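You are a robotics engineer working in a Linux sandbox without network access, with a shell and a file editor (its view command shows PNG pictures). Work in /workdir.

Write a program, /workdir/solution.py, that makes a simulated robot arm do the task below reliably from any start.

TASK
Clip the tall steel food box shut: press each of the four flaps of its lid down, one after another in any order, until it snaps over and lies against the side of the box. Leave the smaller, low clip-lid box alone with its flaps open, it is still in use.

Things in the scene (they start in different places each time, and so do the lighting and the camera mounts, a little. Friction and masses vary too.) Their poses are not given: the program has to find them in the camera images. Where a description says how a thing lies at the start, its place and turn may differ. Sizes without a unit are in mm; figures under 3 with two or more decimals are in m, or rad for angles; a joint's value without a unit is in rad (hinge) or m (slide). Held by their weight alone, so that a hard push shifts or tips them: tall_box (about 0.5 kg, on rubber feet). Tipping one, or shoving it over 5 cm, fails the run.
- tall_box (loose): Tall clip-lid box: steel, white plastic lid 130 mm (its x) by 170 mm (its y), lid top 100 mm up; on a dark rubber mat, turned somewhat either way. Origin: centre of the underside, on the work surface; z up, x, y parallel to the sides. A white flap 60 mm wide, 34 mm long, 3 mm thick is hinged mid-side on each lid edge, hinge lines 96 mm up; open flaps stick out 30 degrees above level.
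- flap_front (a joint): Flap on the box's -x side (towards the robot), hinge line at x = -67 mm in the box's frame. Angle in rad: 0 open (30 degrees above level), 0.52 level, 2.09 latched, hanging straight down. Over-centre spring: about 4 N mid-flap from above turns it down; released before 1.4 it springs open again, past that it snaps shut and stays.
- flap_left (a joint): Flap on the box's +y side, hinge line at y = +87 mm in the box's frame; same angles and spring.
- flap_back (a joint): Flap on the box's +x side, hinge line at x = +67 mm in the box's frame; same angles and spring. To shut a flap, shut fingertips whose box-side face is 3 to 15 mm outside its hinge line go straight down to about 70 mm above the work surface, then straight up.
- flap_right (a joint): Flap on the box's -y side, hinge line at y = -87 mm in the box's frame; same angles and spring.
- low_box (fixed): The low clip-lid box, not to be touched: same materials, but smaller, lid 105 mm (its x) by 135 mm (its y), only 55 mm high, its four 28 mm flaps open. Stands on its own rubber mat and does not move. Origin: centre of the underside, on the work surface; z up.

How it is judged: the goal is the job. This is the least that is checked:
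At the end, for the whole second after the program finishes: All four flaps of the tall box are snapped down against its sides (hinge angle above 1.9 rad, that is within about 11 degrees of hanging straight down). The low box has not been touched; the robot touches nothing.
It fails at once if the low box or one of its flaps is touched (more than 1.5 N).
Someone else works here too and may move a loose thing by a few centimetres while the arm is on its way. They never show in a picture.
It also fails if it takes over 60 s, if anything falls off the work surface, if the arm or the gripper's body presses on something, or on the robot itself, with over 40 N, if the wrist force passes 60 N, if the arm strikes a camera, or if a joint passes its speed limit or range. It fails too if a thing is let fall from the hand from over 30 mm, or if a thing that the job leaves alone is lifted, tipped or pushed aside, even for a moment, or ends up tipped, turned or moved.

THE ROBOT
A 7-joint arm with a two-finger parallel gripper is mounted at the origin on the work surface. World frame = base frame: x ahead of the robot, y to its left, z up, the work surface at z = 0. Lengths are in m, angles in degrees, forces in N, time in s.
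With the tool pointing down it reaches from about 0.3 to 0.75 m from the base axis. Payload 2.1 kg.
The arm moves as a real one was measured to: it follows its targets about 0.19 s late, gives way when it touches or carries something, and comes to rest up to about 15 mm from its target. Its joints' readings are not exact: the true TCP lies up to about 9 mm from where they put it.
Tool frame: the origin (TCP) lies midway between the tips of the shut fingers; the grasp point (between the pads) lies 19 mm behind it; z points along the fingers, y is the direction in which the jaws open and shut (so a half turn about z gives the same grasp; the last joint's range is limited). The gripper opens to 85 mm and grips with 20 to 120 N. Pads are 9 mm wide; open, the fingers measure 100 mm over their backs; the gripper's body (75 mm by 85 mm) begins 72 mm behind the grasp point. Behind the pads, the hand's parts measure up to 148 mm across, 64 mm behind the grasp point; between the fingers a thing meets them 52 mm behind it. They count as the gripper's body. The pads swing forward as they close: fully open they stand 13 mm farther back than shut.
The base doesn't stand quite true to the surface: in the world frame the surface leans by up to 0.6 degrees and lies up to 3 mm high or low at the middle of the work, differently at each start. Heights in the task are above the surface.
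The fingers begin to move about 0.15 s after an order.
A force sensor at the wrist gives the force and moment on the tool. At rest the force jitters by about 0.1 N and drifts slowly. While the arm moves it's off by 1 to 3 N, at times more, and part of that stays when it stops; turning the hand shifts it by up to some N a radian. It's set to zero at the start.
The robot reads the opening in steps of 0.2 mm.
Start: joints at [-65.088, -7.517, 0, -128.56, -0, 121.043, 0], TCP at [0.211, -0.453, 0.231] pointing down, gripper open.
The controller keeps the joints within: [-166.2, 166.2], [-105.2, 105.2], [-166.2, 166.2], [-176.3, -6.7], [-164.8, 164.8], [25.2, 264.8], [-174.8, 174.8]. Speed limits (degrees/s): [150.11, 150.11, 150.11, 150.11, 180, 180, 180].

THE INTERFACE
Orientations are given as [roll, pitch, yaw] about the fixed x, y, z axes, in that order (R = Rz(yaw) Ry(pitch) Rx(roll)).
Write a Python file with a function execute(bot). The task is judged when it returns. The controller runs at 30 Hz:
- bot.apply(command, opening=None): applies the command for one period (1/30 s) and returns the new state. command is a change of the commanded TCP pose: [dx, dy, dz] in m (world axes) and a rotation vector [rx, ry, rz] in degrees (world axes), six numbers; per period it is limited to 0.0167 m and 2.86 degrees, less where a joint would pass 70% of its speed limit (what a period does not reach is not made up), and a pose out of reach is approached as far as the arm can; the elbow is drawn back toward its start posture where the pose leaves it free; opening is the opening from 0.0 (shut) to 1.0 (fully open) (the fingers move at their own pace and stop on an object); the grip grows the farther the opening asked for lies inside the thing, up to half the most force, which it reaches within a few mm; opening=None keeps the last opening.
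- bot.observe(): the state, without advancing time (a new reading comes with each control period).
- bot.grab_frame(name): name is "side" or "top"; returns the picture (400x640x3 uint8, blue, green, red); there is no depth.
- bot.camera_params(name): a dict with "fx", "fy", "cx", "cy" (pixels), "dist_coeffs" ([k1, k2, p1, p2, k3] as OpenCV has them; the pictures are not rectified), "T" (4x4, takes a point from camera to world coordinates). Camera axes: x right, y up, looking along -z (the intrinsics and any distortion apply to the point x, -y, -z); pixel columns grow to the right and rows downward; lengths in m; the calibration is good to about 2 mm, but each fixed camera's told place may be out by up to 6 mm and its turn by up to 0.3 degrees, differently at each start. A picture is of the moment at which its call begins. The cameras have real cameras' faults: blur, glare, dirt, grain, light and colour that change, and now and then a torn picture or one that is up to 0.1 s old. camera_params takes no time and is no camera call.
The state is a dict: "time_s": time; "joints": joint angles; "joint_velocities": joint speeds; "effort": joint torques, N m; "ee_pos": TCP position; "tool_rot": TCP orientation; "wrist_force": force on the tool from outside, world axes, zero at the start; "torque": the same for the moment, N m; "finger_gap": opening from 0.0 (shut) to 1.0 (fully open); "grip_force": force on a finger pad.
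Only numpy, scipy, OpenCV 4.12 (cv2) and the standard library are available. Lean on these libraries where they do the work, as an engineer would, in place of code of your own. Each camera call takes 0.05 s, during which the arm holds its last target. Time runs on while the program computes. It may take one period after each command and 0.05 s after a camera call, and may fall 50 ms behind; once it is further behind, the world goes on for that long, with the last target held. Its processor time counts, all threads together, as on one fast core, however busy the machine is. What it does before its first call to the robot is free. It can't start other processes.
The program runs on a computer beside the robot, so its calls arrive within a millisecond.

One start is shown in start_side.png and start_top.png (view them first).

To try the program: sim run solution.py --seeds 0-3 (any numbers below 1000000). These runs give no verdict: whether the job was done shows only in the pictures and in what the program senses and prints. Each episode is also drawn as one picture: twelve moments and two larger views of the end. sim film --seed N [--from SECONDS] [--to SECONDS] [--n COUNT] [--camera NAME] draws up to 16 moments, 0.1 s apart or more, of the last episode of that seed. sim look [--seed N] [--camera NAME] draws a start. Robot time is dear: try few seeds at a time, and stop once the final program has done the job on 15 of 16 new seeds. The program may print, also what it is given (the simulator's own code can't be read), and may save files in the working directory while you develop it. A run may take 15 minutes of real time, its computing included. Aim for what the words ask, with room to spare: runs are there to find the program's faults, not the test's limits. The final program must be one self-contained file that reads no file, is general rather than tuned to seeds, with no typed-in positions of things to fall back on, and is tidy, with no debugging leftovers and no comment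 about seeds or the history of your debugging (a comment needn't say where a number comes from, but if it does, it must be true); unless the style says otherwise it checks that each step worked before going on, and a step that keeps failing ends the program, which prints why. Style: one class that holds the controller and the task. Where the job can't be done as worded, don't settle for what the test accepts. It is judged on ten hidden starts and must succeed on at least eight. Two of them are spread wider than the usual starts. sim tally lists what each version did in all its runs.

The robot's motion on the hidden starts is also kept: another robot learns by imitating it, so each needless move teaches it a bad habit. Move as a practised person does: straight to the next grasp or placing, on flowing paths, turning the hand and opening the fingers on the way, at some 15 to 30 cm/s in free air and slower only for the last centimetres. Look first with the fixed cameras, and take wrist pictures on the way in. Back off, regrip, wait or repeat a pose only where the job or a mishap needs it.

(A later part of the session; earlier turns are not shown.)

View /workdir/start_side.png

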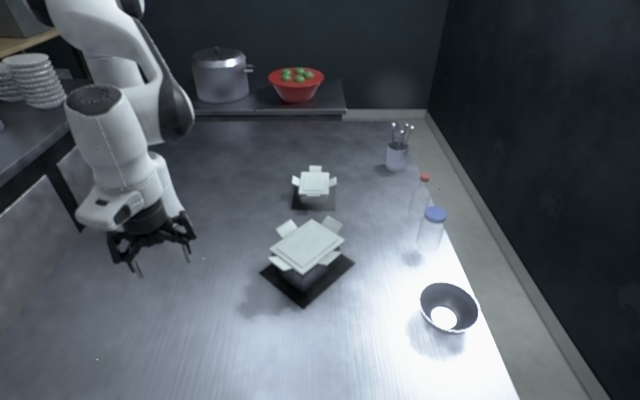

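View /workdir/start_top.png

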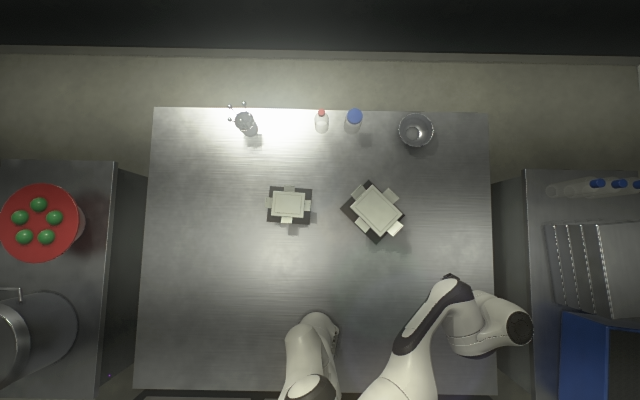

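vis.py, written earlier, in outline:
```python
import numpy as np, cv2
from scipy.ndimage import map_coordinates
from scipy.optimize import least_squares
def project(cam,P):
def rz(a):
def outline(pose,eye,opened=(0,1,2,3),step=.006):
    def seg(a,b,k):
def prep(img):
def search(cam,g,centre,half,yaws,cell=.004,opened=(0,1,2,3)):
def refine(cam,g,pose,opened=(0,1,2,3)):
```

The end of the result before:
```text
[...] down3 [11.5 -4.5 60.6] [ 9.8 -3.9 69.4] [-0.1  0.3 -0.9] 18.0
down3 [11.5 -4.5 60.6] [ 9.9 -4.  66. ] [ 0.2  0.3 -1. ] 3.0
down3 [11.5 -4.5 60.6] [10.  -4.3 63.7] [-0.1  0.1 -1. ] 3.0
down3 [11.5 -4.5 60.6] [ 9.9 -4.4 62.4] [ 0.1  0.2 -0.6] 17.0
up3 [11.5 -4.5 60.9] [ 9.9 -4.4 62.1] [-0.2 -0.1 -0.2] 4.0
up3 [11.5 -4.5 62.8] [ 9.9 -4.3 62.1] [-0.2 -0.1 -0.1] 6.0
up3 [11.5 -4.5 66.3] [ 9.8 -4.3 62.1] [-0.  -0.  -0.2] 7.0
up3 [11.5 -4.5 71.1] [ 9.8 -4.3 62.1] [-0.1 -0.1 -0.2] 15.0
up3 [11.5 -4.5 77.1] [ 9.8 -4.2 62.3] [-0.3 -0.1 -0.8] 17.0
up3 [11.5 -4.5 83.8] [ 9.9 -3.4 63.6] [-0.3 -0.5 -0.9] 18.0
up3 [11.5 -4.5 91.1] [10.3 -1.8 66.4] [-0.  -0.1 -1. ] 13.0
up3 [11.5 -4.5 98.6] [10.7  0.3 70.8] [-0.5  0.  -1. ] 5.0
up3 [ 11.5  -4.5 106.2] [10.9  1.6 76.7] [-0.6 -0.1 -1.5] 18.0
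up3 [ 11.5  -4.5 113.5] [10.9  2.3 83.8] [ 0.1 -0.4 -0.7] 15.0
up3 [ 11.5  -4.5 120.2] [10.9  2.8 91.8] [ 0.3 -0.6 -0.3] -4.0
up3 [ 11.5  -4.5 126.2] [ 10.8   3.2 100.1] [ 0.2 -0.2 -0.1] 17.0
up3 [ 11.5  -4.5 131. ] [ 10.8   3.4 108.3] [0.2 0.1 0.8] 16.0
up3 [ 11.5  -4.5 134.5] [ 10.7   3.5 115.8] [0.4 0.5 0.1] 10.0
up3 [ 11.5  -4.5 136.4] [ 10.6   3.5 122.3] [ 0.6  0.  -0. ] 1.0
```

```bash
cd /workdir; cat > kin.py <<'E'
import numpy as np
from scipy.spatial.transform import Rotation as Rot
DH=[(0,.333,0),(0,0,-90),(0,.316,90),(.0825,0,90),(-.0825,.384,-90),(0,0,90),(.088,0,90)]
def fk(q,L=0.):
    T=np.eye(4); Z=[];O=[]
    for (a,d,al),t in zip(DH,q):
        ca,sa,c,s=np.cos(np.radians(al)),np.sin(np.radians(al)),np.cos(t),np.sin(t)
        T=T@np.array([[c,-s,0,a],[s*ca,c*ca,-sa,-sa*d],[s*sa,c*sa,ca,ca*d],[0,0,0,1]]); Z.append(T[:3,2]);O.append(T[:3,3])
    p=T[:3,3]+T[:3,2]*L; Z=np.array(Z)
    return p,T[:3,:3],np.vstack([np.cross(Z,p-np.array(O)).T,Z.T])
E
cat > t4.py <<'E'
from kin import *
import pickle,glob
np.set_printoptions(suppress=True,linewidth=200,precision=3)
q0=np.radians([-65.088, -7.517, 0, -128.56, -0, 121.043, 0])
for f in sorted(glob.glob('data/e1_*')):
    L=pickle.load(open(f,'rb'))['L']
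    for s in L[::200]:
        p,R,J=fk(np.radians(s['joints'])); print((s['ee_pos']-p)@R*1e3,(Rot.from_matrix(R).inv()*Rot.from_euler('xyz',s['tool_rot'],degrees=True)).as_rotvec(degrees=True),s['joints'])
    TL=((s['ee_pos']-p)@R)[2]; Roff=Rot.from_matrix(R).inv()*Rot.from_euler('xyz',s['tool_rot'],degrees=True)
    Q=np.radians([s['joints'] for s in L]); t=np.array([s['time_s'] for s in L]); V=np.gradient(Q,t,axis=0)
    E=[];JJ=[]
    for s,q in zip(L,Q):
        J=fk(q,TL)[2]; JJ.append(J)
        E.append(np.r_[s['cmd']-s['ee_pos'],(Rot.from_euler('xyz',[180,0,s['yaw']],degrees=True)*Rot.from_euler('xyz',s['tool_rot'],degrees=True).inv()).as_rotvec()])
    E=np.array(E);JJ=np.array(JJ); F=np.array([np.linalg.norm(s['wrist_force']) for s in L])
    # hysteresis sign
    S=np.zeros_like(Q); cur=np.zeros(7)
    for i in range(1,len(Q)):
        cur=np.clip(cur+(Q[i]-Q[i-1])/.001,-1,1); S[i]=cur
    A=np.gradient(V,t,axis=0)
    W=np.array([1,1,1,.3,.3,.3]); m=(F<1.5)&(np.arange(len(F))>10)&(np.abs(V).max(1)>.02)
    X=np.concatenate([JJ*S[:,None],JJ*V[:,None],JJ*A[:,None],JJ],2)
    c=np.linalg.lstsq((X[m]*W[:,None]).reshape(-1,28),(E[m]*W).ravel(),rcond=None)[0]
    print('fric deg',np.degrees(c[:7]),'\nlag',c[7:14],'\nacc',c[14:21],'\nbias',np.degrees(c[21:])); print((E[m]-X[m]@c).std(0)*1e3)
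E
python3 t4.py
```

```text
[ -0.     -0.    298.426] [ 0. -0. -0.] [ -65.088   -7.562    0.005 -128.51    -0.     121.056   -0.   ]
[ -0.     -0.    298.426] [ 0. -0.  0.] [   8.55     7.358    8.476 -138.603   -0.859  145.232   46.128]
[ -0.     -0.    298.426] [ 0. -0.  0.] [  16.913   18.582    0.362 -110.198   -0.854  129.868   46.776]
[ -0.     -0.    298.426] [ 0. -0.  0.] [   3.812   -1.219   -2.312 -136.842   -0.228  134.662   31.163]
fric deg [ 0.092  0.011 -0.04   0.068  0.44   0.424  0.831] 
lag [0.175 0.258 0.178 0.241 0.193 0.286 0.163] 
acc [0.01  0.022 0.012 0.016 0.002 0.018 0.007] 
bias [-0.498 -0.493  0.527 -0.576  0.097 -0.036  0.043]
[ 3.825  2.19   2.736  7.389 11.026  4.379]
[  0.     -0.    298.426] [ 0. -0.  0.] [ -65.088   -7.562    0.014 -128.509   -0.     121.056   -0.   ]
[  0.     -0.    298.426] [0. 0. 0.] [ -18.388   -0.027    5.104 -149.044    1.307  148.451   -4.581]
[ -0.     -0.    298.426] [ 0. -0.  0.] [  -3.846    4.306    0.176 -129.864    0.424  135.634    6.808]
[  0.     -0.    298.426] [0. 0. 0.] [ -19.586    6.053   -4.335 -127.643    0.424  132.835  -13.433]
fric deg [-0.015  0.066  0.009  0.125  0.287  0.39   0.444] 
lag [0.195 0.243 0.166 0.228 0.239 0.291 0.203] 
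acc [0.02  0.02  0.017 0.015 0.014 0.016 0.018] 
bias [-0.268 -0.435  0.142 -0.465  0.048 -0.145 -0.062]
[ 3.224  1.681  2.525  6.979 10.502  4.818]
```

```bash
cd /workdir; cat > t5.py <<'E'
from kin import *
import pickle,glob,cv2
np.set_printoptions(suppress=True,linewidth=200,precision=2)
q0=np.radians([-65.088, -7.517, 0, -128.56, -0, 121.043, 0]); TL=.298426
f=sorted(glob.glob('data/e1_*'))[0]
L=pickle.load(open(f,'rb'))['L']
Q=np.radians([s['joints'] for s in L]); t=np.array([s['time_s'] for s in L])
C=[]
for s,q in zip(L,Q):
    q=q.copy()
    for _ in range(4):
        p,R,J=fk(q,TL)
        q+=np.linalg.pinv(J)@np.r_[s['cmd']-p,(Rot.from_euler('xyz',[180,0,s['yaw']],degrees=True)*Rot.from_matrix(R).inv()).as_rotvec()]
    C.append(q)
C=np.array(C)
Cd=np.array([np.interp(t-.19,t,C[:,j]) for j in range(7)]).T
im=np.full((7*200,1600,3),255,np.uint8); V=np.gradient(Q,t,axis=0)
for j in range(7):
    for k in(-1,-.5,0,.5,1): cv2.line(im,(0,int(j*200+100-k*70)),(1600,int(j*200+100-k*70)),(200,200,200) if k else (0,0,0))
    for y,c in((np.degrees(Cd-Q)[:,j]*70,(0,0,255)),(np.tanh(V[:,j]*10)*60,(255,0,0))):
        cv2.polylines(im,[np.c_[t*60,j*200+100-np.clip(y,-99,99)].astype(np.int32)],False,c)
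cv2.imwrite('a.png',im)
E
python3 t5.py
```

View /workdir/a.png

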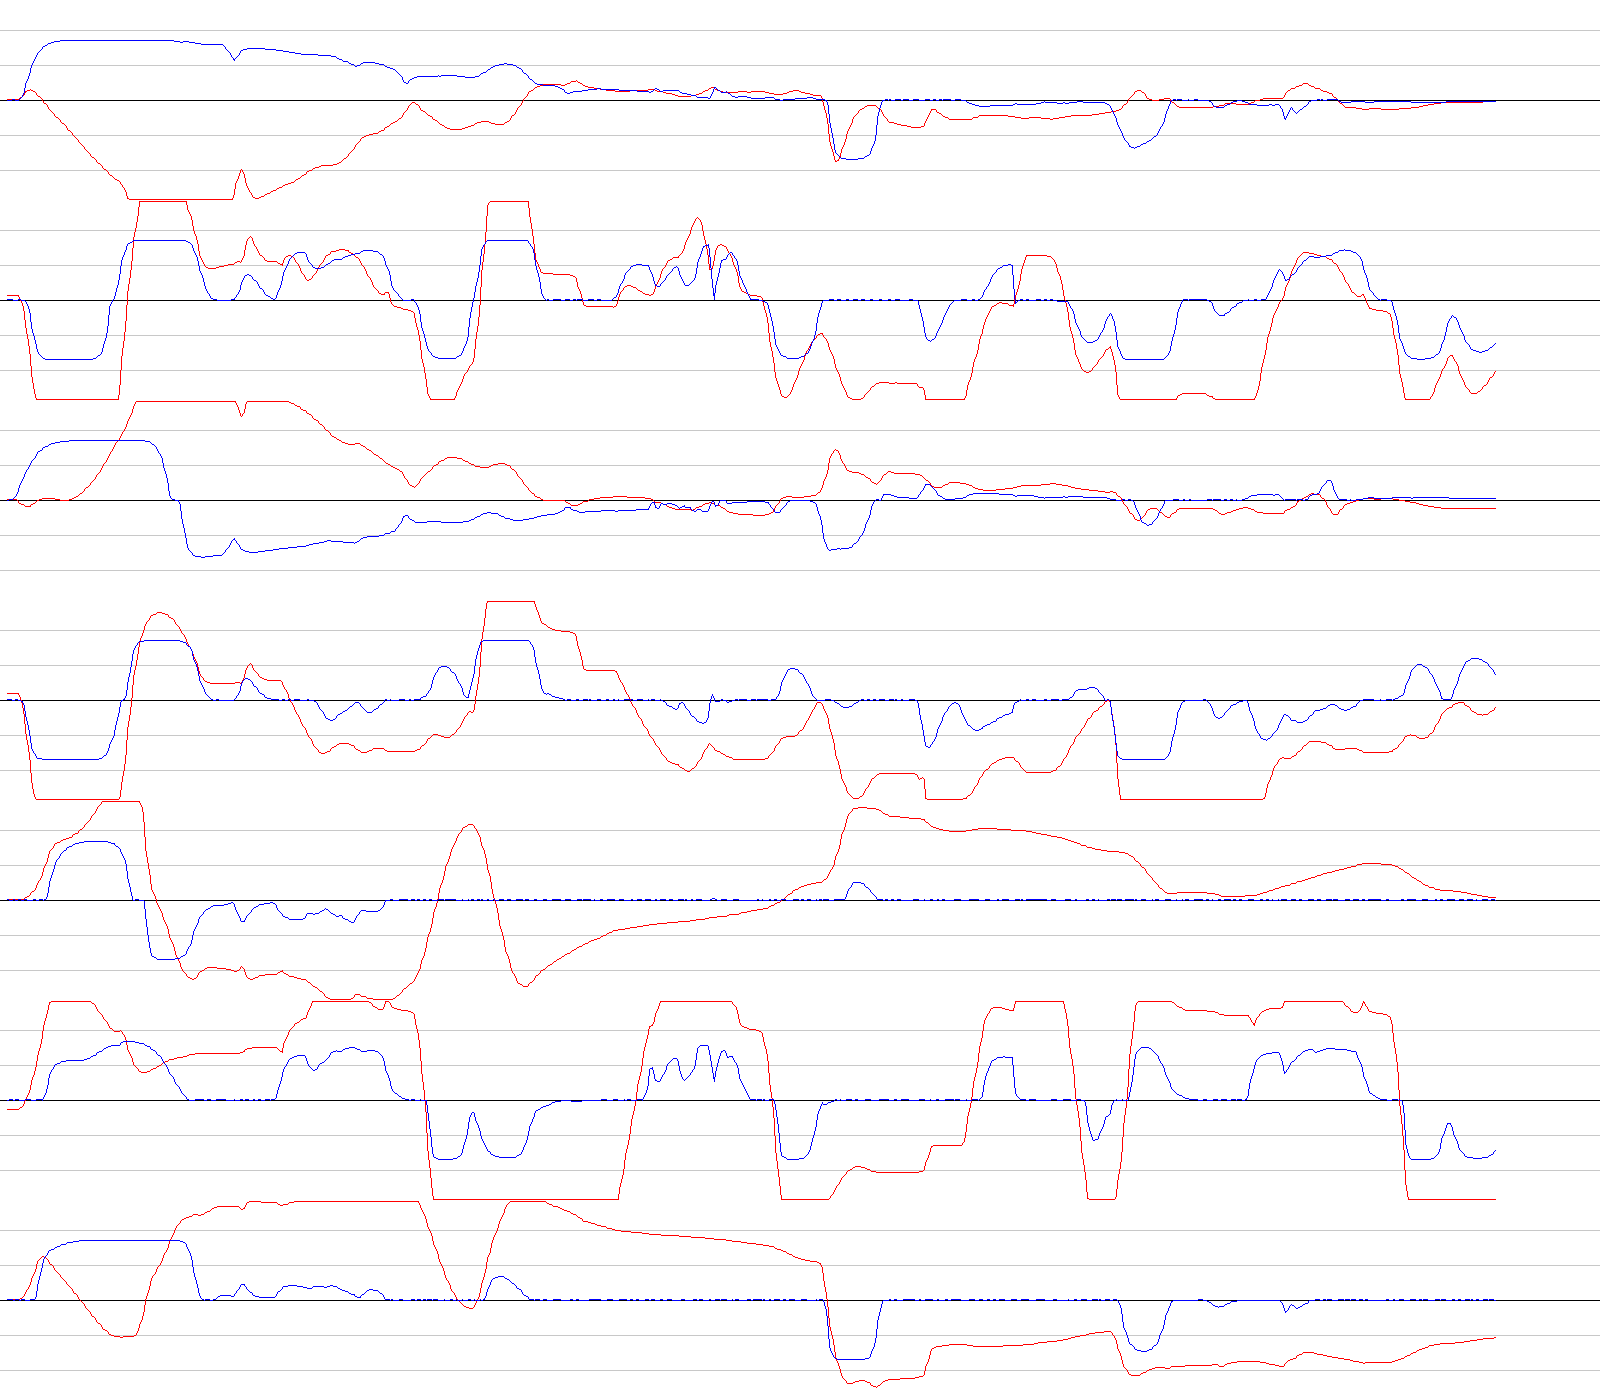

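```bash
cd /workdir; cat > t6.py <<'E'
from kin import *
import pickle,glob
np.set_printoptions(suppress=True,linewidth=200,precision=3)
from scipy.optimize import least_squares
TL=.298426
D=[]
for f in sorted(glob.glob('data/e1_*')):
    L=pickle.load(open(f,'rb'))['L']
    Q=np.radians([s['joints'] for s in L]); t=np.array([s['time_s'] for s in L]); V=np.gradient(Q,t,axis=0); A=np.gradient(V,t,axis=0)
    JJ=np.array([fk(q,TL)[2] for q in Q]); X=np.array([s['ee_pos'] for s in L]); C=np.array([s['cmd'] for s in L]); Y=np.array([s['yaw'] for s in L])
    Rr=Rot.from_euler('xyz',[s['tool_rot'] for s in L],degrees=True)
    F=np.array([np.linalg.norm(s['wrist_force']) for s in L]); S=np.tanh(V/.004)
    m=(F<1.8)&(np.abs(V[:,[1,5]]).min(1)>.01)
    Kq=np.diag([40,30,50,25,35,25,10.]);Dq=np.diag([4,6,5,5,3,2,1.]);Dx=np.diag([37,37,37,2,2,2.])
    JT=JJ.transpose(0,2,1)
    def res(p):
        K=Kq+JT@np.diag([p[1]]*3+[15]*3)@JJ
        Cd=np.array([np.interp(t-p[0],t,C[:,j]) for j in range(3)]).T; y=np.interp(t-p[0],t,Y)
        E=np.c_[Cd-X,(Rot.from_euler('xyz',np.c_[y*0+180,y*0,y],degrees=True)*Rr.inv()).as_rotvec()]
        tau=p[2]*((Dq+JT@Dx@JJ)@V[...,None])[...,0]+S*p[3:10]+np.einsum('nij,nj->ni',JT[:,:,:3],np.einsum('nij,nj->ni',JJ[:,:3],A))*p[10]
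        e=(JJ@np.linalg.solve(K,tau[...,None]))[...,0]
        return ((E-e-np.r_[p[11:14],0,0,0])*[1e3,1e3,1e3,100,100,100])[m].ravel()
    r=least_squares(res,np.r_[.05,400,1,np.ones(7)*.5,5,0,0,0],x_scale='jac',loss='soft_l1'); print(r.x,r.fun.reshape(-1,6).std(0))
E
python3 t6.py
```

```text
[  0.118 449.464   0.926  -0.541   0.725  -0.496   0.202   0.728   0.949   0.411   2.674  -0.004  -0.      0.001] [1.52  1.379 1.463 0.701 0.519 0.63 ]
[  0.116 490.019   0.939   0.208   0.9     0.268   0.258   0.952   0.844   0.22    4.977  -0.004  -0.      0.001] [1.432 1.003 1.091 0.557 0.498 0.798]
```

```bash
cd /workdir; cat > t7.py <<'E'
import vis
from vis import *
import pickle,glob
DD=[pickle.load(open(f,'rb')) for f in sorted(glob.glob('data/g_*'))]
P=[]
for d in DD:
    p=search(d['top_p'],prep(d['top'][0]),np.array([.52,0]),(.25,.42),np.radians(np.arange(-90,90,5)))[0]
    P.append({n:refine(d[n+'_p'],prep(d[n][0]),search(d[n+'_p'],prep(d[n][0]),p[:2],(.03,.03),[p[2]])[0])[0] for n in('top','side')})
for pw in (.5,1,1.6,2.2):
  for lt in(.004,.008,.012):
    vis.LID_T=lt; out={}
    for n in('top','side'):
        r=[]
        for d,p in zip(DD,P):
            g=cv2.cvtColor(d[n][0],cv2.COLOR_BGR2GRAY).astype(np.float32); c=project(d[n+'_p'],[*p[n][:2],.1]).astype(int)
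            g=cv2.GaussianBlur((g/g[c[1],c[0]])**pw*7/pw**.7,(0,0),.7)
            q,good,K,(uv,nn,off,wt,e)=refine(d[n+'_p'],g,p[n]); r.append([good.mean(),np.median(e[K<0]),np.median(abs(e))])
        out[n]=np.mean(r,0).round(2)
    print(pw,lt,out)
E
python3 t7.py
```

```text
0.5 0.004 {'top': array([ 0.98, -0.09,  0.15]), 'side': array([0.69, 0.04, 0.33])}
0.5 0.008 {'top': array([ 0.98, -0.07,  0.15]), 'side': array([0.67, 0.13, 0.3 ])}
0.5 0.012 {'top': array([ 0.98, -0.06,  0.15]), 'side': array([0.61, 0.12, 0.3 ])}
1 0.004 {'top': array([0.99, 0.02, 0.12]), 'side': array([0.75, 0.11, 0.29])}
1 0.008 {'top': array([0.99, 0.05, 0.12]), 'side': array([0.7 , 0.19, 0.26])}
1 0.012 {'top': array([0.99, 0.07, 0.12]), 'side': array([0.64, 0.17, 0.29])}
1.6 0.004 {'top': array([0.99, 0.13, 0.12]), 'side': array([0.78, 0.21, 0.26])}
1.6 0.008 {'top': array([0.99, 0.14, 0.13]), 'side': array([0.72, 0.25, 0.26])}
1.6 0.012 {'top': array([0.99, 0.16, 0.14]), 'side': array([0.66, 0.22, 0.24])}
2.2 0.004 {'top': array([0.99, 0.19, 0.15]), 'side': array([0.79, 0.3 , 0.25])}
2.2 0.008 {'top': array([0.99, 0.22, 0.16]), 'side': array([0.71, 0.31, 0.25])}
2.2 0.012 {'top': array([0.98, 0.24, 0.16]), 'side': array([0.67, 0.25, 0.23])}
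```

```bash
cd /workdir; cat > solution.py <<'E'
"""Clip the tall food box shut by pressing its four lid flaps down with the shut fingertips.

The fixed cameras find the box by matching the outline of its lid and flaps. Cameras and joint
readings are each some millimetres out, so the heights at which the fingertips meet a flap and at
which it snaps away refine the box's place in the arm's own frame, flap by flap.
"""
from collections import deque

import cv2
import numpy as np
from scipy.interpolate import CubicHermiteSpline
from scipy.ndimage import map_coordinates
from scipy.optimize import least_squares
from scipy.spatial.transform import Rotation

# The box, in its own frame (m, rad).
LID_HALF = np.array([0.065, 0.085, 0.0])
LID_TOP, LID_THICK = 0.100, 0.004
HINGE_GAP, HINGE_Z = 0.002, 0.096
FLAP_LENGTH, FLAP_HALF_WIDTH, FLAP_HALF_THICK = 0.034, 0.030, 0.0015
FLAP_RISE = np.radians(30)
SNAP_DIP = 1.4 - FLAP_RISE
FLAPS = {"front": np.array([-1.0, 0, 0]), "right": np.array([0, -1.0, 0]),
         "back": np.array([1.0, 0, 0]), "left": np.array([0, 1.0, 0])}

# The arm: modified Denavit-Hartenberg rows (a, d, alpha) and a model of how it follows.
LINKS = [(0, 0.333, 0), (0, 0, -90), (0, 0.316, 90), (0.0825, 0, 90),
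         (-0.0825, 0.384, -90), (0, 0, 90), (0.088, 0, 90)]
JOINT_STIFFNESS = np.diag([40.0, 30, 50, 25, 35, 25, 10])
TOOL_STIFFNESS = np.diag([470.0, 470, 470, 15, 15, 15])
JOINT_FRICTION = np.array([0.25, 0.8, 0.2, 0.25, 0.6, 0.85, 0.3])
DELAY, LAG = 0.12, 0.09
PERIOD, MAX_STEP = 1 / 30, 0.016
TIP_HALF = np.array([0.0045, 0.0065, 0.0])

# The press. "Gap" is from the hinge line out to the fingertips' box-side face.
AIM_GAP = 0.012
CLEAR_Z, HOVER_Z, BOTTOM_Z = 0.108, 0.136, 0.070
TRAVEL_SPEED, PRESS_SPEED = 0.22, 0.05
TOUCH_FORCE, BLOCK_FORCE = 1.5, 11.0
ATTEMPTS = 3
TIME_LIMIT = 52.0

UP = np.array([0.0, 0.0, 1.0])


class TaskFailed(Exception):
    """A step kept failing."""


def turn(yaw):
    return Rotation.from_euler("z", yaw).as_matrix()


class BoxClipper:
    def __init__(self, bot):
        self.bot = bot
        self.state = bot.observe()
        self.cameras = {name: bot.camera_params(name) for name in ("top", "side")}

        # The path's present point, and the command that makes the arm follow it.
        self.point = np.array(self.state["ee_pos"])
        self.velocity = np.zeros(3)
        self.yaw = np.radians(self.state["tool_rot"][2])
        self.command = self.point.copy()
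        self.command_rot = Rotation.from_euler("xyz", [np.pi, 0, self.yaw])
        self.trail = deque([(self.state["time_s"], *self.point)], maxlen=12)
        self.expected = self.point.copy()
        self.trim = np.zeros(3)
        self.sliding = np.zeros(7)
        self.forces = deque(maxlen=8)

        # The box as seen (x, y, yaw), and a belief over its offset from there in the arm's frame.
        self.box = None
        self.views = {}
        self.open_flaps = list(FLAPS)
        axis = np.arange(-0.021, 0.0211, 0.001)
        self.offsets = np.stack(np.meshgrid(axis, axis, axis[5:-5]), -1).reshape(-1, 3)
        self.belief = np.exp(-0.5 * ((self.offsets / [0.005, 0.0055, 0.0045]) ** 2).sum(1))
        self.offset = np.zeros(3)

    # ---------------------------------------------------------------- arm

    def jacobian(self):
        frame, axes, origins = np.eye(4), [], []
        for (a, d, alpha), q in zip(LINKS, np.radians(self.state["joints"])):
            ca, sa = np.cos(np.radians(alpha)), np.sin(np.radians(alpha))
            c, s = np.cos(q), np.sin(q)
            frame = frame @ [[c, -s, 0, a], [s * ca, c * ca, -sa, -sa * d],
                             [s * sa, c * sa, ca, ca * d], [0, 0, 0, 1]]
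            axes.append(frame[:3, 2])
            origins.append(frame[:3, 3])
        return np.hstack([np.cross(axes, self.state["ee_pos"] - np.array(origins)), axes]).T

    def friction_lead(self, twist):
        """How far the command must lead the path to overcome the joints' friction."""
        jac = self.jacobian()
        self.sliding = np.clip(self.sliding + np.linalg.pinv(jac) @ twist / 0.003, -1, 1)
        stiffness = JOINT_STIFFNESS + jac.T @ TOOL_STIFFNESS @ jac
        return jac @ np.linalg.solve(stiffness, JOINT_FRICTION * self.sliding)

    def step(self, point, yaw, trim_axes=(1, 1, 1)):
        """One control period towards a path point, fingers shut and pointing down."""
        lead = self.friction_lead(np.r_[point - self.point, 0, 0, yaw - self.yaw])
        self.point, self.yaw = point, yaw
        move = point + lead[:3] + self.trim - self.command
        move *= min(1.0, MAX_STEP / max(np.linalg.norm(move), 1e-9))
        rot = Rotation.from_rotvec(lead[3:]) * Rotation.from_euler("xyz", [np.pi, 0, yaw])
        spin = (rot * self.command_rot.inv()).as_rotvec(degrees=True)
        spin *= min(1.0, 2.8 / max(np.linalg.norm(spin), 1e-9))
        self.command += move
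        self.command_rot = Rotation.from_rotvec(spin, degrees=True) * self.command_rot
        self.state = self.bot.apply([*move, *spin], 0.0)
        self.forces.append(self.state["wrist_force"][2])

        # Trim away what differs from where a merely late arm would be.
        now = self.state["time_s"]
        elapsed = now - self.trail[-1][0]
        self.trail.append((now, *point))
        times, *path = np.array(self.trail).T
        late = np.array([np.interp(now - DELAY, times, axis) for axis in path])
        self.expected += (late - self.expected) * elapsed / (LAG + elapsed)
        gain = 2.5 / (1 + (np.linalg.norm(late - self.expected) / LAG / 0.1) ** 2)
        error = (self.expected - self.state["ee_pos"]) * trim_axes
        self.trim = np.clip(self.trim + gain * PERIOD * error, -0.012, 0.012)
        if now > TIME_LIMIT + 6:
            raise TaskFailed("out of time")

    def glide(self, goal, end_velocity, duration, yaw=None, leave_early=0.0):
        """Follow a smooth curve that carries on from the present motion."""
        yaw = self.yaw if yaw is None else yaw
        curve = CubicHermiteSpline([0, duration], [[*self.point, self.yaw], [*goal, yaw]],
                                   [[*self.velocity, 0], [*end_velocity, 0]])
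        t = 0.0
        while t < duration - leave_early - 1e-6:
            t = min(t + PERIOD, duration)
            self.velocity = curve(t, 1)[:3]
            self.step(curve(t)[:3], curve(t)[3])

    def settle(self, duration):
        self.velocity = np.zeros(3)
        for _ in range(round(duration / PERIOD)):
            self.step(self.point, self.yaw)
E
echo
```

```bash
cd /workdir; cat >> solution.py <<'E'

    # ---------------------------------------------------------------- cameras

    def project(self, name, points):
        camera = self.cameras[name]
        frame = np.asarray(camera["T"])
        local = (points - frame[:3, 3]) @ frame[:3, :3]
        ray = local[..., :2] / local[..., 2:] * [-1, 1]
        k1, k2, _, _, k3 = camera["dist_coeffs"]
        r2 = (ray ** 2).sum(-1, keepdims=True)
        ray *= 1 + r2 * (k1 + r2 * (k2 + r2 * k3))
        return ray * [camera["fx"], camera["fy"]] + [camera["cx"], camera["cy"]]

    def eye(self, name):
        return np.asarray(self.cameras[name]["T"])[:3, 3]

    def picture(self, name):
        grey = cv2.cvtColor(self.bot.grab_frame(name), cv2.COLOR_BGR2GRAY)
        return cv2.GaussianBlur(grey.astype(np.float32), (0, 0), 0.7)

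    def outline(self, name, pose, flaps, spacing):
        """Points, directions and part names along the edges of the lid and of the open flaps."""
        rot, origin = turn(pose[2]), np.array([pose[0], pose[1], 0])
        eye = (self.eye(name) - origin) @ rot
        edges = []
        for flap, out in FLAPS.items():
            along = np.cross(UP, out)
            half, corner = abs(out) @ LID_HALF, abs(along) @ LID_HALF - 0.003
            middle = out * half + UP * (LID_TOP - LID_THICK * (eye @ out > half))
            beside = FLAP_HALF_WIDTH + 0.005
            edges += [(middle - along * corner, middle - along * beside, "lid"),
                      (middle + along * beside, middle + along * corner, "lid")]
            if flap in flaps:
                hinge = out * (half + HINGE_GAP) + UP * HINGE_Z
                blade = (out * np.cos(FLAP_RISE) + UP * np.sin(FLAP_RISE)) * FLAP_LENGTH
                side = along * FLAP_HALF_WIDTH
                edges += [(hinge - side + 0.2 * blade, hinge - side + 0.95 * blade, flap),
                          (hinge - 0.9 * side + blade, hinge + 0.9 * side + blade, flap),
                          (hinge + side + 0.95 * blade, hinge + side + 0.2 * blade, flap)]
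        points, directions, parts = [], [], []
        for start, end, part in edges:
            length = np.linalg.norm(end - start)
            count = max(2, int(length / spacing))
            points.append(start + np.outer((np.arange(count) + 0.5) / count, end - start))
            directions += [(end - start) / length] * count
            parts += [part] * count
        return np.vstack(points) @ rot.T + origin, np.array(directions) @ rot.T, np.array(parts)

    def search(self, name, image, centre, reach, yaws):
        """The best outline match on a grid of poses, in the picture laid onto the lid's plane."""
        cell, pad, bins = 0.004, 40, 12
        count = 2 * np.ceil(np.array(reach) / cell).astype(int) + 1
        xs, ys = (c + cell * (np.arange(n + 2 * pad) - n // 2 - pad) for c, n in zip(centre, count))
        plane = np.stack(np.broadcast_arrays(xs[:, None], ys[None], LID_TOP), -1)
        flat = cv2.remap(np.sqrt(image + 8), self.project(name, plane).astype(np.float32), None,
                         cv2.INTER_LINEAR, borderMode=cv2.BORDER_REPLICATE)
        size, angle = cv2.cartToPolar(cv2.Sobel(flat, -1, 0, 1), cv2.Sobel(flat, -1, 1, 0))
        agree = np.cos(angle - np.arange(bins, dtype=np.float32)[:, None, None] * np.float32(np.pi / bins))
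        square = agree * agree
        flap_edge = size / (size + 1.2) * (square * square * square - 0.3)
        # The lid is usually brighter than what lies behind it; a flap may be either.
        lid_edge = np.concatenate([np.where(agree < 0, flap_edge, 0.3 * flap_edge),
                                   np.where(agree > 0, flap_edge, 0.3 * flap_edge)])

        eye = self.eye(name)
        scores = np.zeros((len(yaws), *count), np.float32)
        for score, yaw in zip(scores, yaws):
            points, directions, parts = self.outline(name, (*centre, yaw), self.open_flaps, 0.009)
            rays = np.array([points, points + 0.001 * directions]) - eye
            here, ahead = (eye + rays * (LID_TOP - eye[2]) / rays[..., 2:])[..., :2]
            dx, dy = (ahead - here).T
            facing = np.round(np.arctan2(-dx, dy) * bins / np.pi).astype(int)
            for (i, j), k, part in zip(np.round((here - centre) / cell).astype(int) + pad, facing, parts):
                edge = lid_edge[k % (2 * bins)] if part == "lid" else flap_edge[k % bins]
                score += edge[i:i + count[0], j:j + count[1]]
            score /= len(parts)
        k, i, j = np.unravel_index(scores.argmax(), scores.shape)
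        return np.array([xs[i + pad], ys[j + pad], yaws[k]]), float(scores.max())

    def find_edges(self, name, image, pose, flaps, reach):
        """For each outline point, the strongest edge within reach (pixels) across the outline."""
        points, directions, parts = self.outline(name, pose, flaps, 0.004)
        pixels = self.project(name, points)
        normals = (self.project(name, points + 0.001 * directions) - pixels)[:, ::-1] * [-1, 1]
        normals /= np.linalg.norm(normals, axis=1, keepdims=True)
        steps = np.arange(-reach - 0.5, reach + 0.51, 0.25)
        across = pixels[:, None] + steps[:, None] * normals[:, None]
        profile = map_coordinates(image, [across[..., 1], across[..., 0]], order=1, mode="nearest")
        drop = (profile[:, :-4] - profile[:, 4:]) / (profile.mean() + 8)
        drop = np.where((parts == "lid")[:, None], np.maximum(drop, -0.3 * drop), abs(drop))
        peak = drop.max(1)
        crest = np.maximum(drop - 0.75 * peak[:, None], 0) + 1e-9
        shifts = crest @ steps[2:-2] / crest.sum(1)
        weights = (peak > np.maximum(drop[:, 0], drop[:, -1])) * peak / (peak + 0.05)
        return points, pixels + shifts[:, None] * normals, normals, weights, parts

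    def refine(self, name, image, pose):
        for reach in (2.5, 1.5):
            points, edges, normals, weights, _ = self.find_edges(name, image, pose, self.open_flaps, reach)
            local = (points - [*pose[:2], 0]) @ turn(pose[2])

            def misfit(p):
                pixels = self.project(name, local @ turn(p[2]).T + [*p[:2], 0])
                return weights * ((pixels - edges) * normals).sum(1)

            pose = least_squares(misfit, pose, loss="cauchy", f_scale=0.3,
                                 x_scale=[0.003, 0.003, 0.03], max_nfev=5).x
        return pose

    def look_near(self, name, pose):
        """The box's pose in a new picture, sought around a given pose; None if it isn't seen."""
        image = self.picture(name)
        pose, score = self.search(name, image, pose[:2], (0.06, 0.06), pose[2] + np.radians(np.arange(-16, 17, 4)))
        self.bot.note("look", name, pose, score)
        return self.refine(name, image, pose) if score > SEEN_SCORE else None

    def locate_box(self):
        for _ in range(ATTEMPTS):
            image = self.picture("top")
            pose, score = self.search("top", image, (0.53, 0.0), (0.22, 0.42), np.radians(np.arange(-90, 90, 5)))
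            if score > FOUND_SCORE:
                break
        else:
            raise TaskFailed("the tall box is not to be seen in the top picture")
        self.views["top"] = self.refine("top", image, pose)
        self.box = self.views["top"].copy()
        side = self.look_near("side", self.box)
        if side is not None and np.linalg.norm((side - self.box)[:2]) < 0.03:
            self.views["side"] = side
            self.box[:2] += (side - self.box)[:2] * [0.5, 0.25]
        else:
            self.views["side"] = self.box.copy()
        self.bot.note("located", self.views["top"], side, self.box, score)

    def box_has_moved(self):
        """Look again, and follow the box if it no longer stands where it did."""
        for name in ("side", "top"):
            pose = self.look_near(name, self.views[name])
            if pose is None:
                continue
            change = pose - self.views[name]
            self.bot.note("change", name, change * [1e3, 1e3, 57.3])
            if np.linalg.norm(change * [1, 1, 0.08]) < MOVED:
                return False
            self.box = self.box + change
            self.views = {camera: view + change for camera, view in self.views.items()}
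            return True
        return False

    def flaps_seen_open(self):
        seen = set()
        for name, pose in self.views.items():
            image = self.picture(name)
            pose = self.refine(name, image, pose)
            points, edges, _, weights, parts = self.find_edges(name, image, pose, FLAPS, 2.5)
            match = weights * (np.linalg.norm(edges - self.project(name, points), axis=1) < 1.0)
            self.bot.note("open", name, np.array([match[parts == flap].mean() for flap in FLAPS]))
            seen |= {flap for flap in FLAPS if match[parts == flap].mean() > OPEN_SCORE}
        return [flap for flap in FLAPS if flap in seen]

    # ---------------------------------------------------------------- touch

    def outward(self, flap):
        return turn(self.box[2]) @ FLAPS[flap]

    def press_point(self, flap, height, gap=AIM_GAP):
        """Where the TCP belongs, in the arm's frame, for a given height and gap at a flap."""
        distance = abs(FLAPS[flap]) @ (LID_HALF + TIP_HALF) + HINGE_GAP + gap
        return np.array([*self.box[:2], height]) + self.offset + self.outward(flap) * distance

    def gaps_and_heights(self, flap, position):
        """The fingertips' true gap and height at a TCP reading, for each possible offset."""
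        relative = position - self.press_point(flap, 0, 0) + self.offset - self.offsets
        return relative @ self.outward(flap), relative[:, 2]

    def weigh(self, misfit, spread):
        """Fold one felt event into the belief; a wild one changes little."""
        self.belief = self.belief * (np.exp(-0.5 * (misfit / spread) ** 2) + 1e-3)
        self.belief /= self.belief.sum()
        self.offset = self.belief @ self.offsets

    def felt_touch(self, flap, position):
        gap, height = self.gaps_and_heights(flap, position)
        outer_edge = np.minimum(gap + 2 * abs(FLAPS[flap]) @ TIP_HALF, FLAP_LENGTH * np.cos(FLAP_RISE))
        meets = HINGE_Z + FLAP_HALF_THICK / np.cos(FLAP_RISE) + outer_edge * np.tan(FLAP_RISE)
        self.weigh(height - np.maximum(meets, LID_TOP), 0.0013)

    def felt_release(self, flap, position):
        gap, height = self.gaps_and_heights(flap, position)
        snaps = gap * np.tan(SNAP_DIP) - FLAP_HALF_THICK / np.cos(SNAP_DIP)
        slips = np.sqrt(np.maximum(FLAP_LENGTH ** 2 - gap ** 2, 0))
        self.weigh(np.where(gap > 0, height - HINGE_Z + np.minimum(snaps, slips), 1), 0.0025)

    def felt_block(self, flap, position):
        gap, height = self.gaps_and_heights(flap, position)
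        self.weigh(np.hypot(np.maximum(gap - 0.001, 0), height - LID_TOP), 0.002)

    # ---------------------------------------------------------------- task

    def move_over(self, flap):
        """Swing over a flap and arrive moving downward, checking that the box is still in place."""
        for _ in range(ATTEMPTS):
            goal = self.press_point(flap, HOVER_Z)
            duration = 0.3 + np.linalg.norm(goal - self.point) / TRAVEL_SPEED
            self.glide(goal, -UP * PRESS_SPEED, duration, self.box[2])
            if not self.box_has_moved():
                return
        raise TaskFailed("the box does not stay in one place")

    def press(self, flap):
        """Go straight down through a flap; says whether it was felt to snap."""
        touched = released = False
        rest = waited = 0.0
        before = self.state["ee_pos"]
        while waited < 0.5:
            goal = self.press_point(flap, BOTTOM_Z if released else BOTTOM_Z - 0.008)
            if self.point[2] <= goal[2] + 1e-6:
                if released:
                    break
                waited += PERIOD
            limits = np.array([0.02, 0.02, PRESS_SPEED]) * (not released, not released, 1)
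            self.velocity = np.clip((goal - self.point) / PERIOD, -limits, limits)
            self.step(self.point + self.velocity * PERIOD, self.yaw, np.full(3, not touched))

            forces = np.array(self.forces)
            if not touched:
                rest = np.median(forces[:-2])
            latest = forces[-2:] - rest
            if latest[-1] > BLOCK_FORCE and not released:
                self.bot.note("block", flap, self.state["ee_pos"])
                self.felt_block(flap, self.state["ee_pos"])
                return False
            if not touched and latest.min() > TOUCH_FORCE:
                touched = True
                self.felt_touch(flap, before)
                self.bot.note("touch", flap, before, self.press_point(flap, 0, 0) - self.offset, self.offset * 1e3)
            elif touched and not released and latest.max() < RELEASE_FORCE:
                released = True
                self.felt_release(flap, before)
                self.bot.note("release", flap, before, self.press_point(flap, 0, 0) - self.offset, self.offset * 1e3)
            elif released and latest.min() > 2 * TOUCH_FORCE:
                break
            before = self.state["ee_pos"]
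        return released

    def rise(self, flap):
        """Come up beside the lid, easing away from it, and leave still moving upward."""
        goal = self.point + 0.003 * self.outward(flap)
        goal[2] = max(CLEAR_Z + self.offset[2], self.point[2] + 0.015)
        self.glide(goal, 0.17 * UP, 0.4)

    def shut(self, flap):
        for _ in range(ATTEMPTS):
            self.move_over(flap)
            snapped = self.press(flap)
            self.rise(flap)
            if snapped:
                self.open_flaps.remove(flap)
                return
        raise TaskFailed(f"the {flap} flap would not snap shut")

    def run(self):
        self.locate_box()
        for flap in list(self.open_flaps):
            self.shut(flap)
        self.glide(self.press_point(flap, 0.17, 0.03), np.zeros(3), 0.6)
        self.settle(0.2)
        self.flaps_seen_open()


def execute(bot):
    try:
        BoxClipper(bot).run()
    except TaskFailed as failure:
        print(f"Stopped: {failure}.")
E
python3 - <<'E'
s=open('solution.py').read()
s=s.replace("TOUCH_FORCE, BLOCK_FORCE = 1.5, 11.0\n","TOUCH_FORCE, RELEASE_FORCE, BLOCK_FORCE = 1.4, 0.9, 11.0\n")
s=s.replace("ATTEMPTS = 3\n","FOUND_SCORE, SEEN_SCORE, OPEN_SCORE = 0.3, 0.22, 0.35\nMOVED = 0.006\nATTEMPTS = 3\n")
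open('solution.py','w').write(s)
E
cat > wrap.py <<'E'

import pickle
class Rec:
    def __init__(s,bot): s.b=bot; s.L=[]; s.F=[]; s.N=[]; s.c=None
    def observe(s): return s.b.observe()
    def camera_params(s,n): return s.b.camera_params(n)
    def grab_frame(s,n):
        st=s.b.observe(); im=s.b.grab_frame(n); s.F.append((n,st,im)); return im
    def apply(s,c,o=None):
        st=s.b.apply(c,o); k=s.c; s.L.append(dict(st,cmd=k.command.copy(),ref=k.point.copy(),exp=k.expected.copy(),trim=k.trim.copy())); return st
    def note(s,*a): s.N.append((s.L[-1]['time_s'] if s.L else 0,)+tuple(np.copy(x) if isinstance(x,np.ndarray) else x for x in a))
def execute(bot):
    r=Rec(bot); k=BoxClipper(r); r.c=k
    for m in ('felt_touch','felt_release','felt_block'): pass
    try: k.run()
    except TaskFailed as e: print('FAILED',e)
    np.set_printoptions(precision=3,suppress=True,linewidth=200)
    id=int(k.cameras['top']['T'][0,3]*1e7); print(id)
    for n in r.N:
        if n[1] in('touch','release'):
            o=k.outward(n[2]); print(f'{n[0]:.2f}',n[1],n[2],f'gap {(n[3]-n[4])@o*1e3:.1f} z {n[3][2]*1e3:.1f} off',n[5].round(1),f'final gap {(n[3]-n[4]-k.offset)@o*1e3:.1f}')
        else: print(f'{n[0]:.2f}',*n[1:])
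    pickle.dump(dict(L=r.L,F=r.F,N=r.N,cams=k.cameras,box=k.box,views=k.views,offset=k.offset),open(f'/workdir/data/r_{id}.pkl','wb'))
E
cat solution.py wrap.py > dev.py; sim run dev.py --seeds 3-4
```

```text
seed 3: ran (14.97 s)
  peaks (forces smoothed over 0.04 s; joint_speed as a share of its limit): {'wrist_N': 5.43, 'joint_speed': 0.19}
  printed:
    4080843
    0.00 look side [ 0.501 -0.116 -0.178] 0.4742671549320221
    0.00 located [ 0.501 -0.112 -0.178] [ 0.503 -0.114 -0.176] [ 0.502 -0.112 -0.178] 0.575907826423645
    2.33 look side [ 0.503 -0.114 -0.176] 0.4822273254394531
    2.33 change side [ 0.024 -0.055 -0.001]
    3.15 touch front gap 10.0 z 111.0 off [ 1.1 -0.2  1.5] final gap 13.5
    3.85 release front gap 7.9 z 79.0 off [ 6.  -1.3 -1.4] final gap 11.4
    5.22 look side [ 0.503 -0.114 -0.176] 0.36074298620224
    5.22 change side [-0.691  0.16   0.342]
    5.97 touch right gap 10.6 z 112.5 off [ 6.7  3.  -1.2] final gap 12.7
    6.70 release right gap 9.1 z 81.9 off [ 6.6  2.5 -1.2] final gap 11.2
    8.03 look side [ 0.503 -0.114 -0.176] 0.41663119196891785
    8.03 change side [-0.049  0.192  0.186]
    8.75 touch back gap 16.1 z 113.2 off [ 4.3  2.5 -0. ] final gap 12.7
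    9.55 release back gap 19.6 z 78.9 off [ 4.1  2.5 -0. ] final gap 16.2
    10.92 look side [ 0.503 -0.114 -0.176] 0.44485709071159363
    10.92 change side [-0.724 -1.624 -0.021]
    11.70 touch left gap 12.6 z 112.3 off [3.8 1.8 0.4] final gap 10.6
    12.37 release left gap 13.4 z 83.9 off [3.8 1.4 0.3] final gap 11.3
    13.57 open top [0.097 0.126 0.172 0.134]
    13.57 open side [0.035 0.184 0.104 0.193]
seed 4: ran (15.83 s)
  peaks (forces smoothed over 0.04 s; joint_speed as a share of its limit): {'wrist_N': 4.9, 'joint_speed': 0.27}
  printed:
    4043573
    0.00 look side [ 0.537  0.108 -0.504] 0.46111971139907837
    0.00 located [ 0.537  0.104 -0.504] [ 0.536  0.107 -0.497] [ 0.536  0.105 -0.504] 0.4957476258277893
    3.40 look side [ 0.536  0.107 -0.497] 0.47681891918182373
    3.40 change side [-0.723 -0.961 -0.088]
    3.98 touch front gap 10.7 z 121.3 off [ 4.5 -3.   8. ] final gap 20.5
    4.72 release front gap 3.7 z 89.4 off [ 7.1 -4.7  6.2] final gap 13.5
    6.08 look side [ 0.536  0.107 -0.497] 0.4345199465751648
    6.08 change side [-0.314 -1.253  0.204]
    6.83 touch right gap 10.5 z 119.3 off [ 8.7 -2.4  6.7] final gap 13.7
    7.53 release right gap 7.3 z 89.6 off [ 9.7 -0.7  6.1] final gap 10.5
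    8.90 look side [ 0.536  0.107 -0.497] 0.39746367931365967
    8.90 change side [-1.056 -1.525  0.406]
    9.75 touch back gap 20.8 z 115.8 off [ 9.8 -0.7  6. ] final gap 11.0
    10.38 release back gap 23.9 z 90.5 off [10.6 -1.3  6.4] final gap 14.1
    11.72 look side [ 0.536  0.107 -0.497] 0.5417851805686951
    11.72 change side [-0.414 -0.649 -0.156]
    12.50 touch left gap 14.2 z 117.3 off [10.6 -1.2  6.3] final gap 11.0
    13.23 release left gap 15.2 z 87.8 off [10.1 -1.9  6.1] final gap 12.0
    14.43 open top [0.156 0.612 0.131 0.325]
    14.43 open side [0.088 0.085 0.051 0.132]
seed 3 drawn, picture: /workdir/pics/film_12_3.png
seed 4 drawn, picture: /workdir/pics/film_12_4.png
2 run
```

```bash
cd /workdir; cat > plot.py <<'E'
import sys,pickle,cv2,numpy as np
ims=[]
for id in sys.argv[1:]:
    d=pickle.load(open(f'data/r_{id}.pkl','rb')); L=d['L']; g=lambda k:np.array([s[k] for s in L])
    t=g('time_s'); X=g('ee_pos'); W=1700
    im=np.full((640,W,3),255,np.uint8); sx=W/t[-1]
    def pl(y,y0,sc,c): cv2.polylines(im,[np.c_[t*sx,y0-np.clip(y*sc,-160,160)].astype(np.int32)],False,c,1,cv2.LINE_AA)
    def grid(y0,st,n):
        for k in n: cv2.line(im,(0,int(y0-k*st)),(W,int(y0-k*st)),(210,210,210) if k else (0,0,0))
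    for k in range(int(t[-1])+1): cv2.line(im,(int(k*sx),0),(int(k*sx),640),(230,230,230))
    C=[(0,0,255),(0,160,0),(255,0,0)]
    grid(100,20,range(-4,5))
    for j in range(3): pl((X-g('exp'))[:,j]*1e3,100,10,C[j])
    grid(330,20,range(-2,7))
    for j in range(3): pl(g('wrist_force')[:,j],330,20,C[j])
    grid(480,20,range(-4,5)); pl(X[:,2]*1e3-100,480,2,C[2]); pl(g('ref')[:,2]*1e3-100,480,2,(0,0,0))
    grid(600,20,range(-1,2))
    for j in range(3): pl(g('trim')[:,j]*1e3,600,4,C[j])
    for n in d['N']:
        if n[1] in('touch','release','block'): cv2.line(im,(int(n[0]*sx),0),(int(n[0]*sx),640),(200,0,200))
    ims.append(im)
cv2.imwrite('a.png',np.vstack(ims))
E
python3 plot.py 4080843 4043573
```

View /workdir/a.png

View /workdir/pics/film_12_4.png

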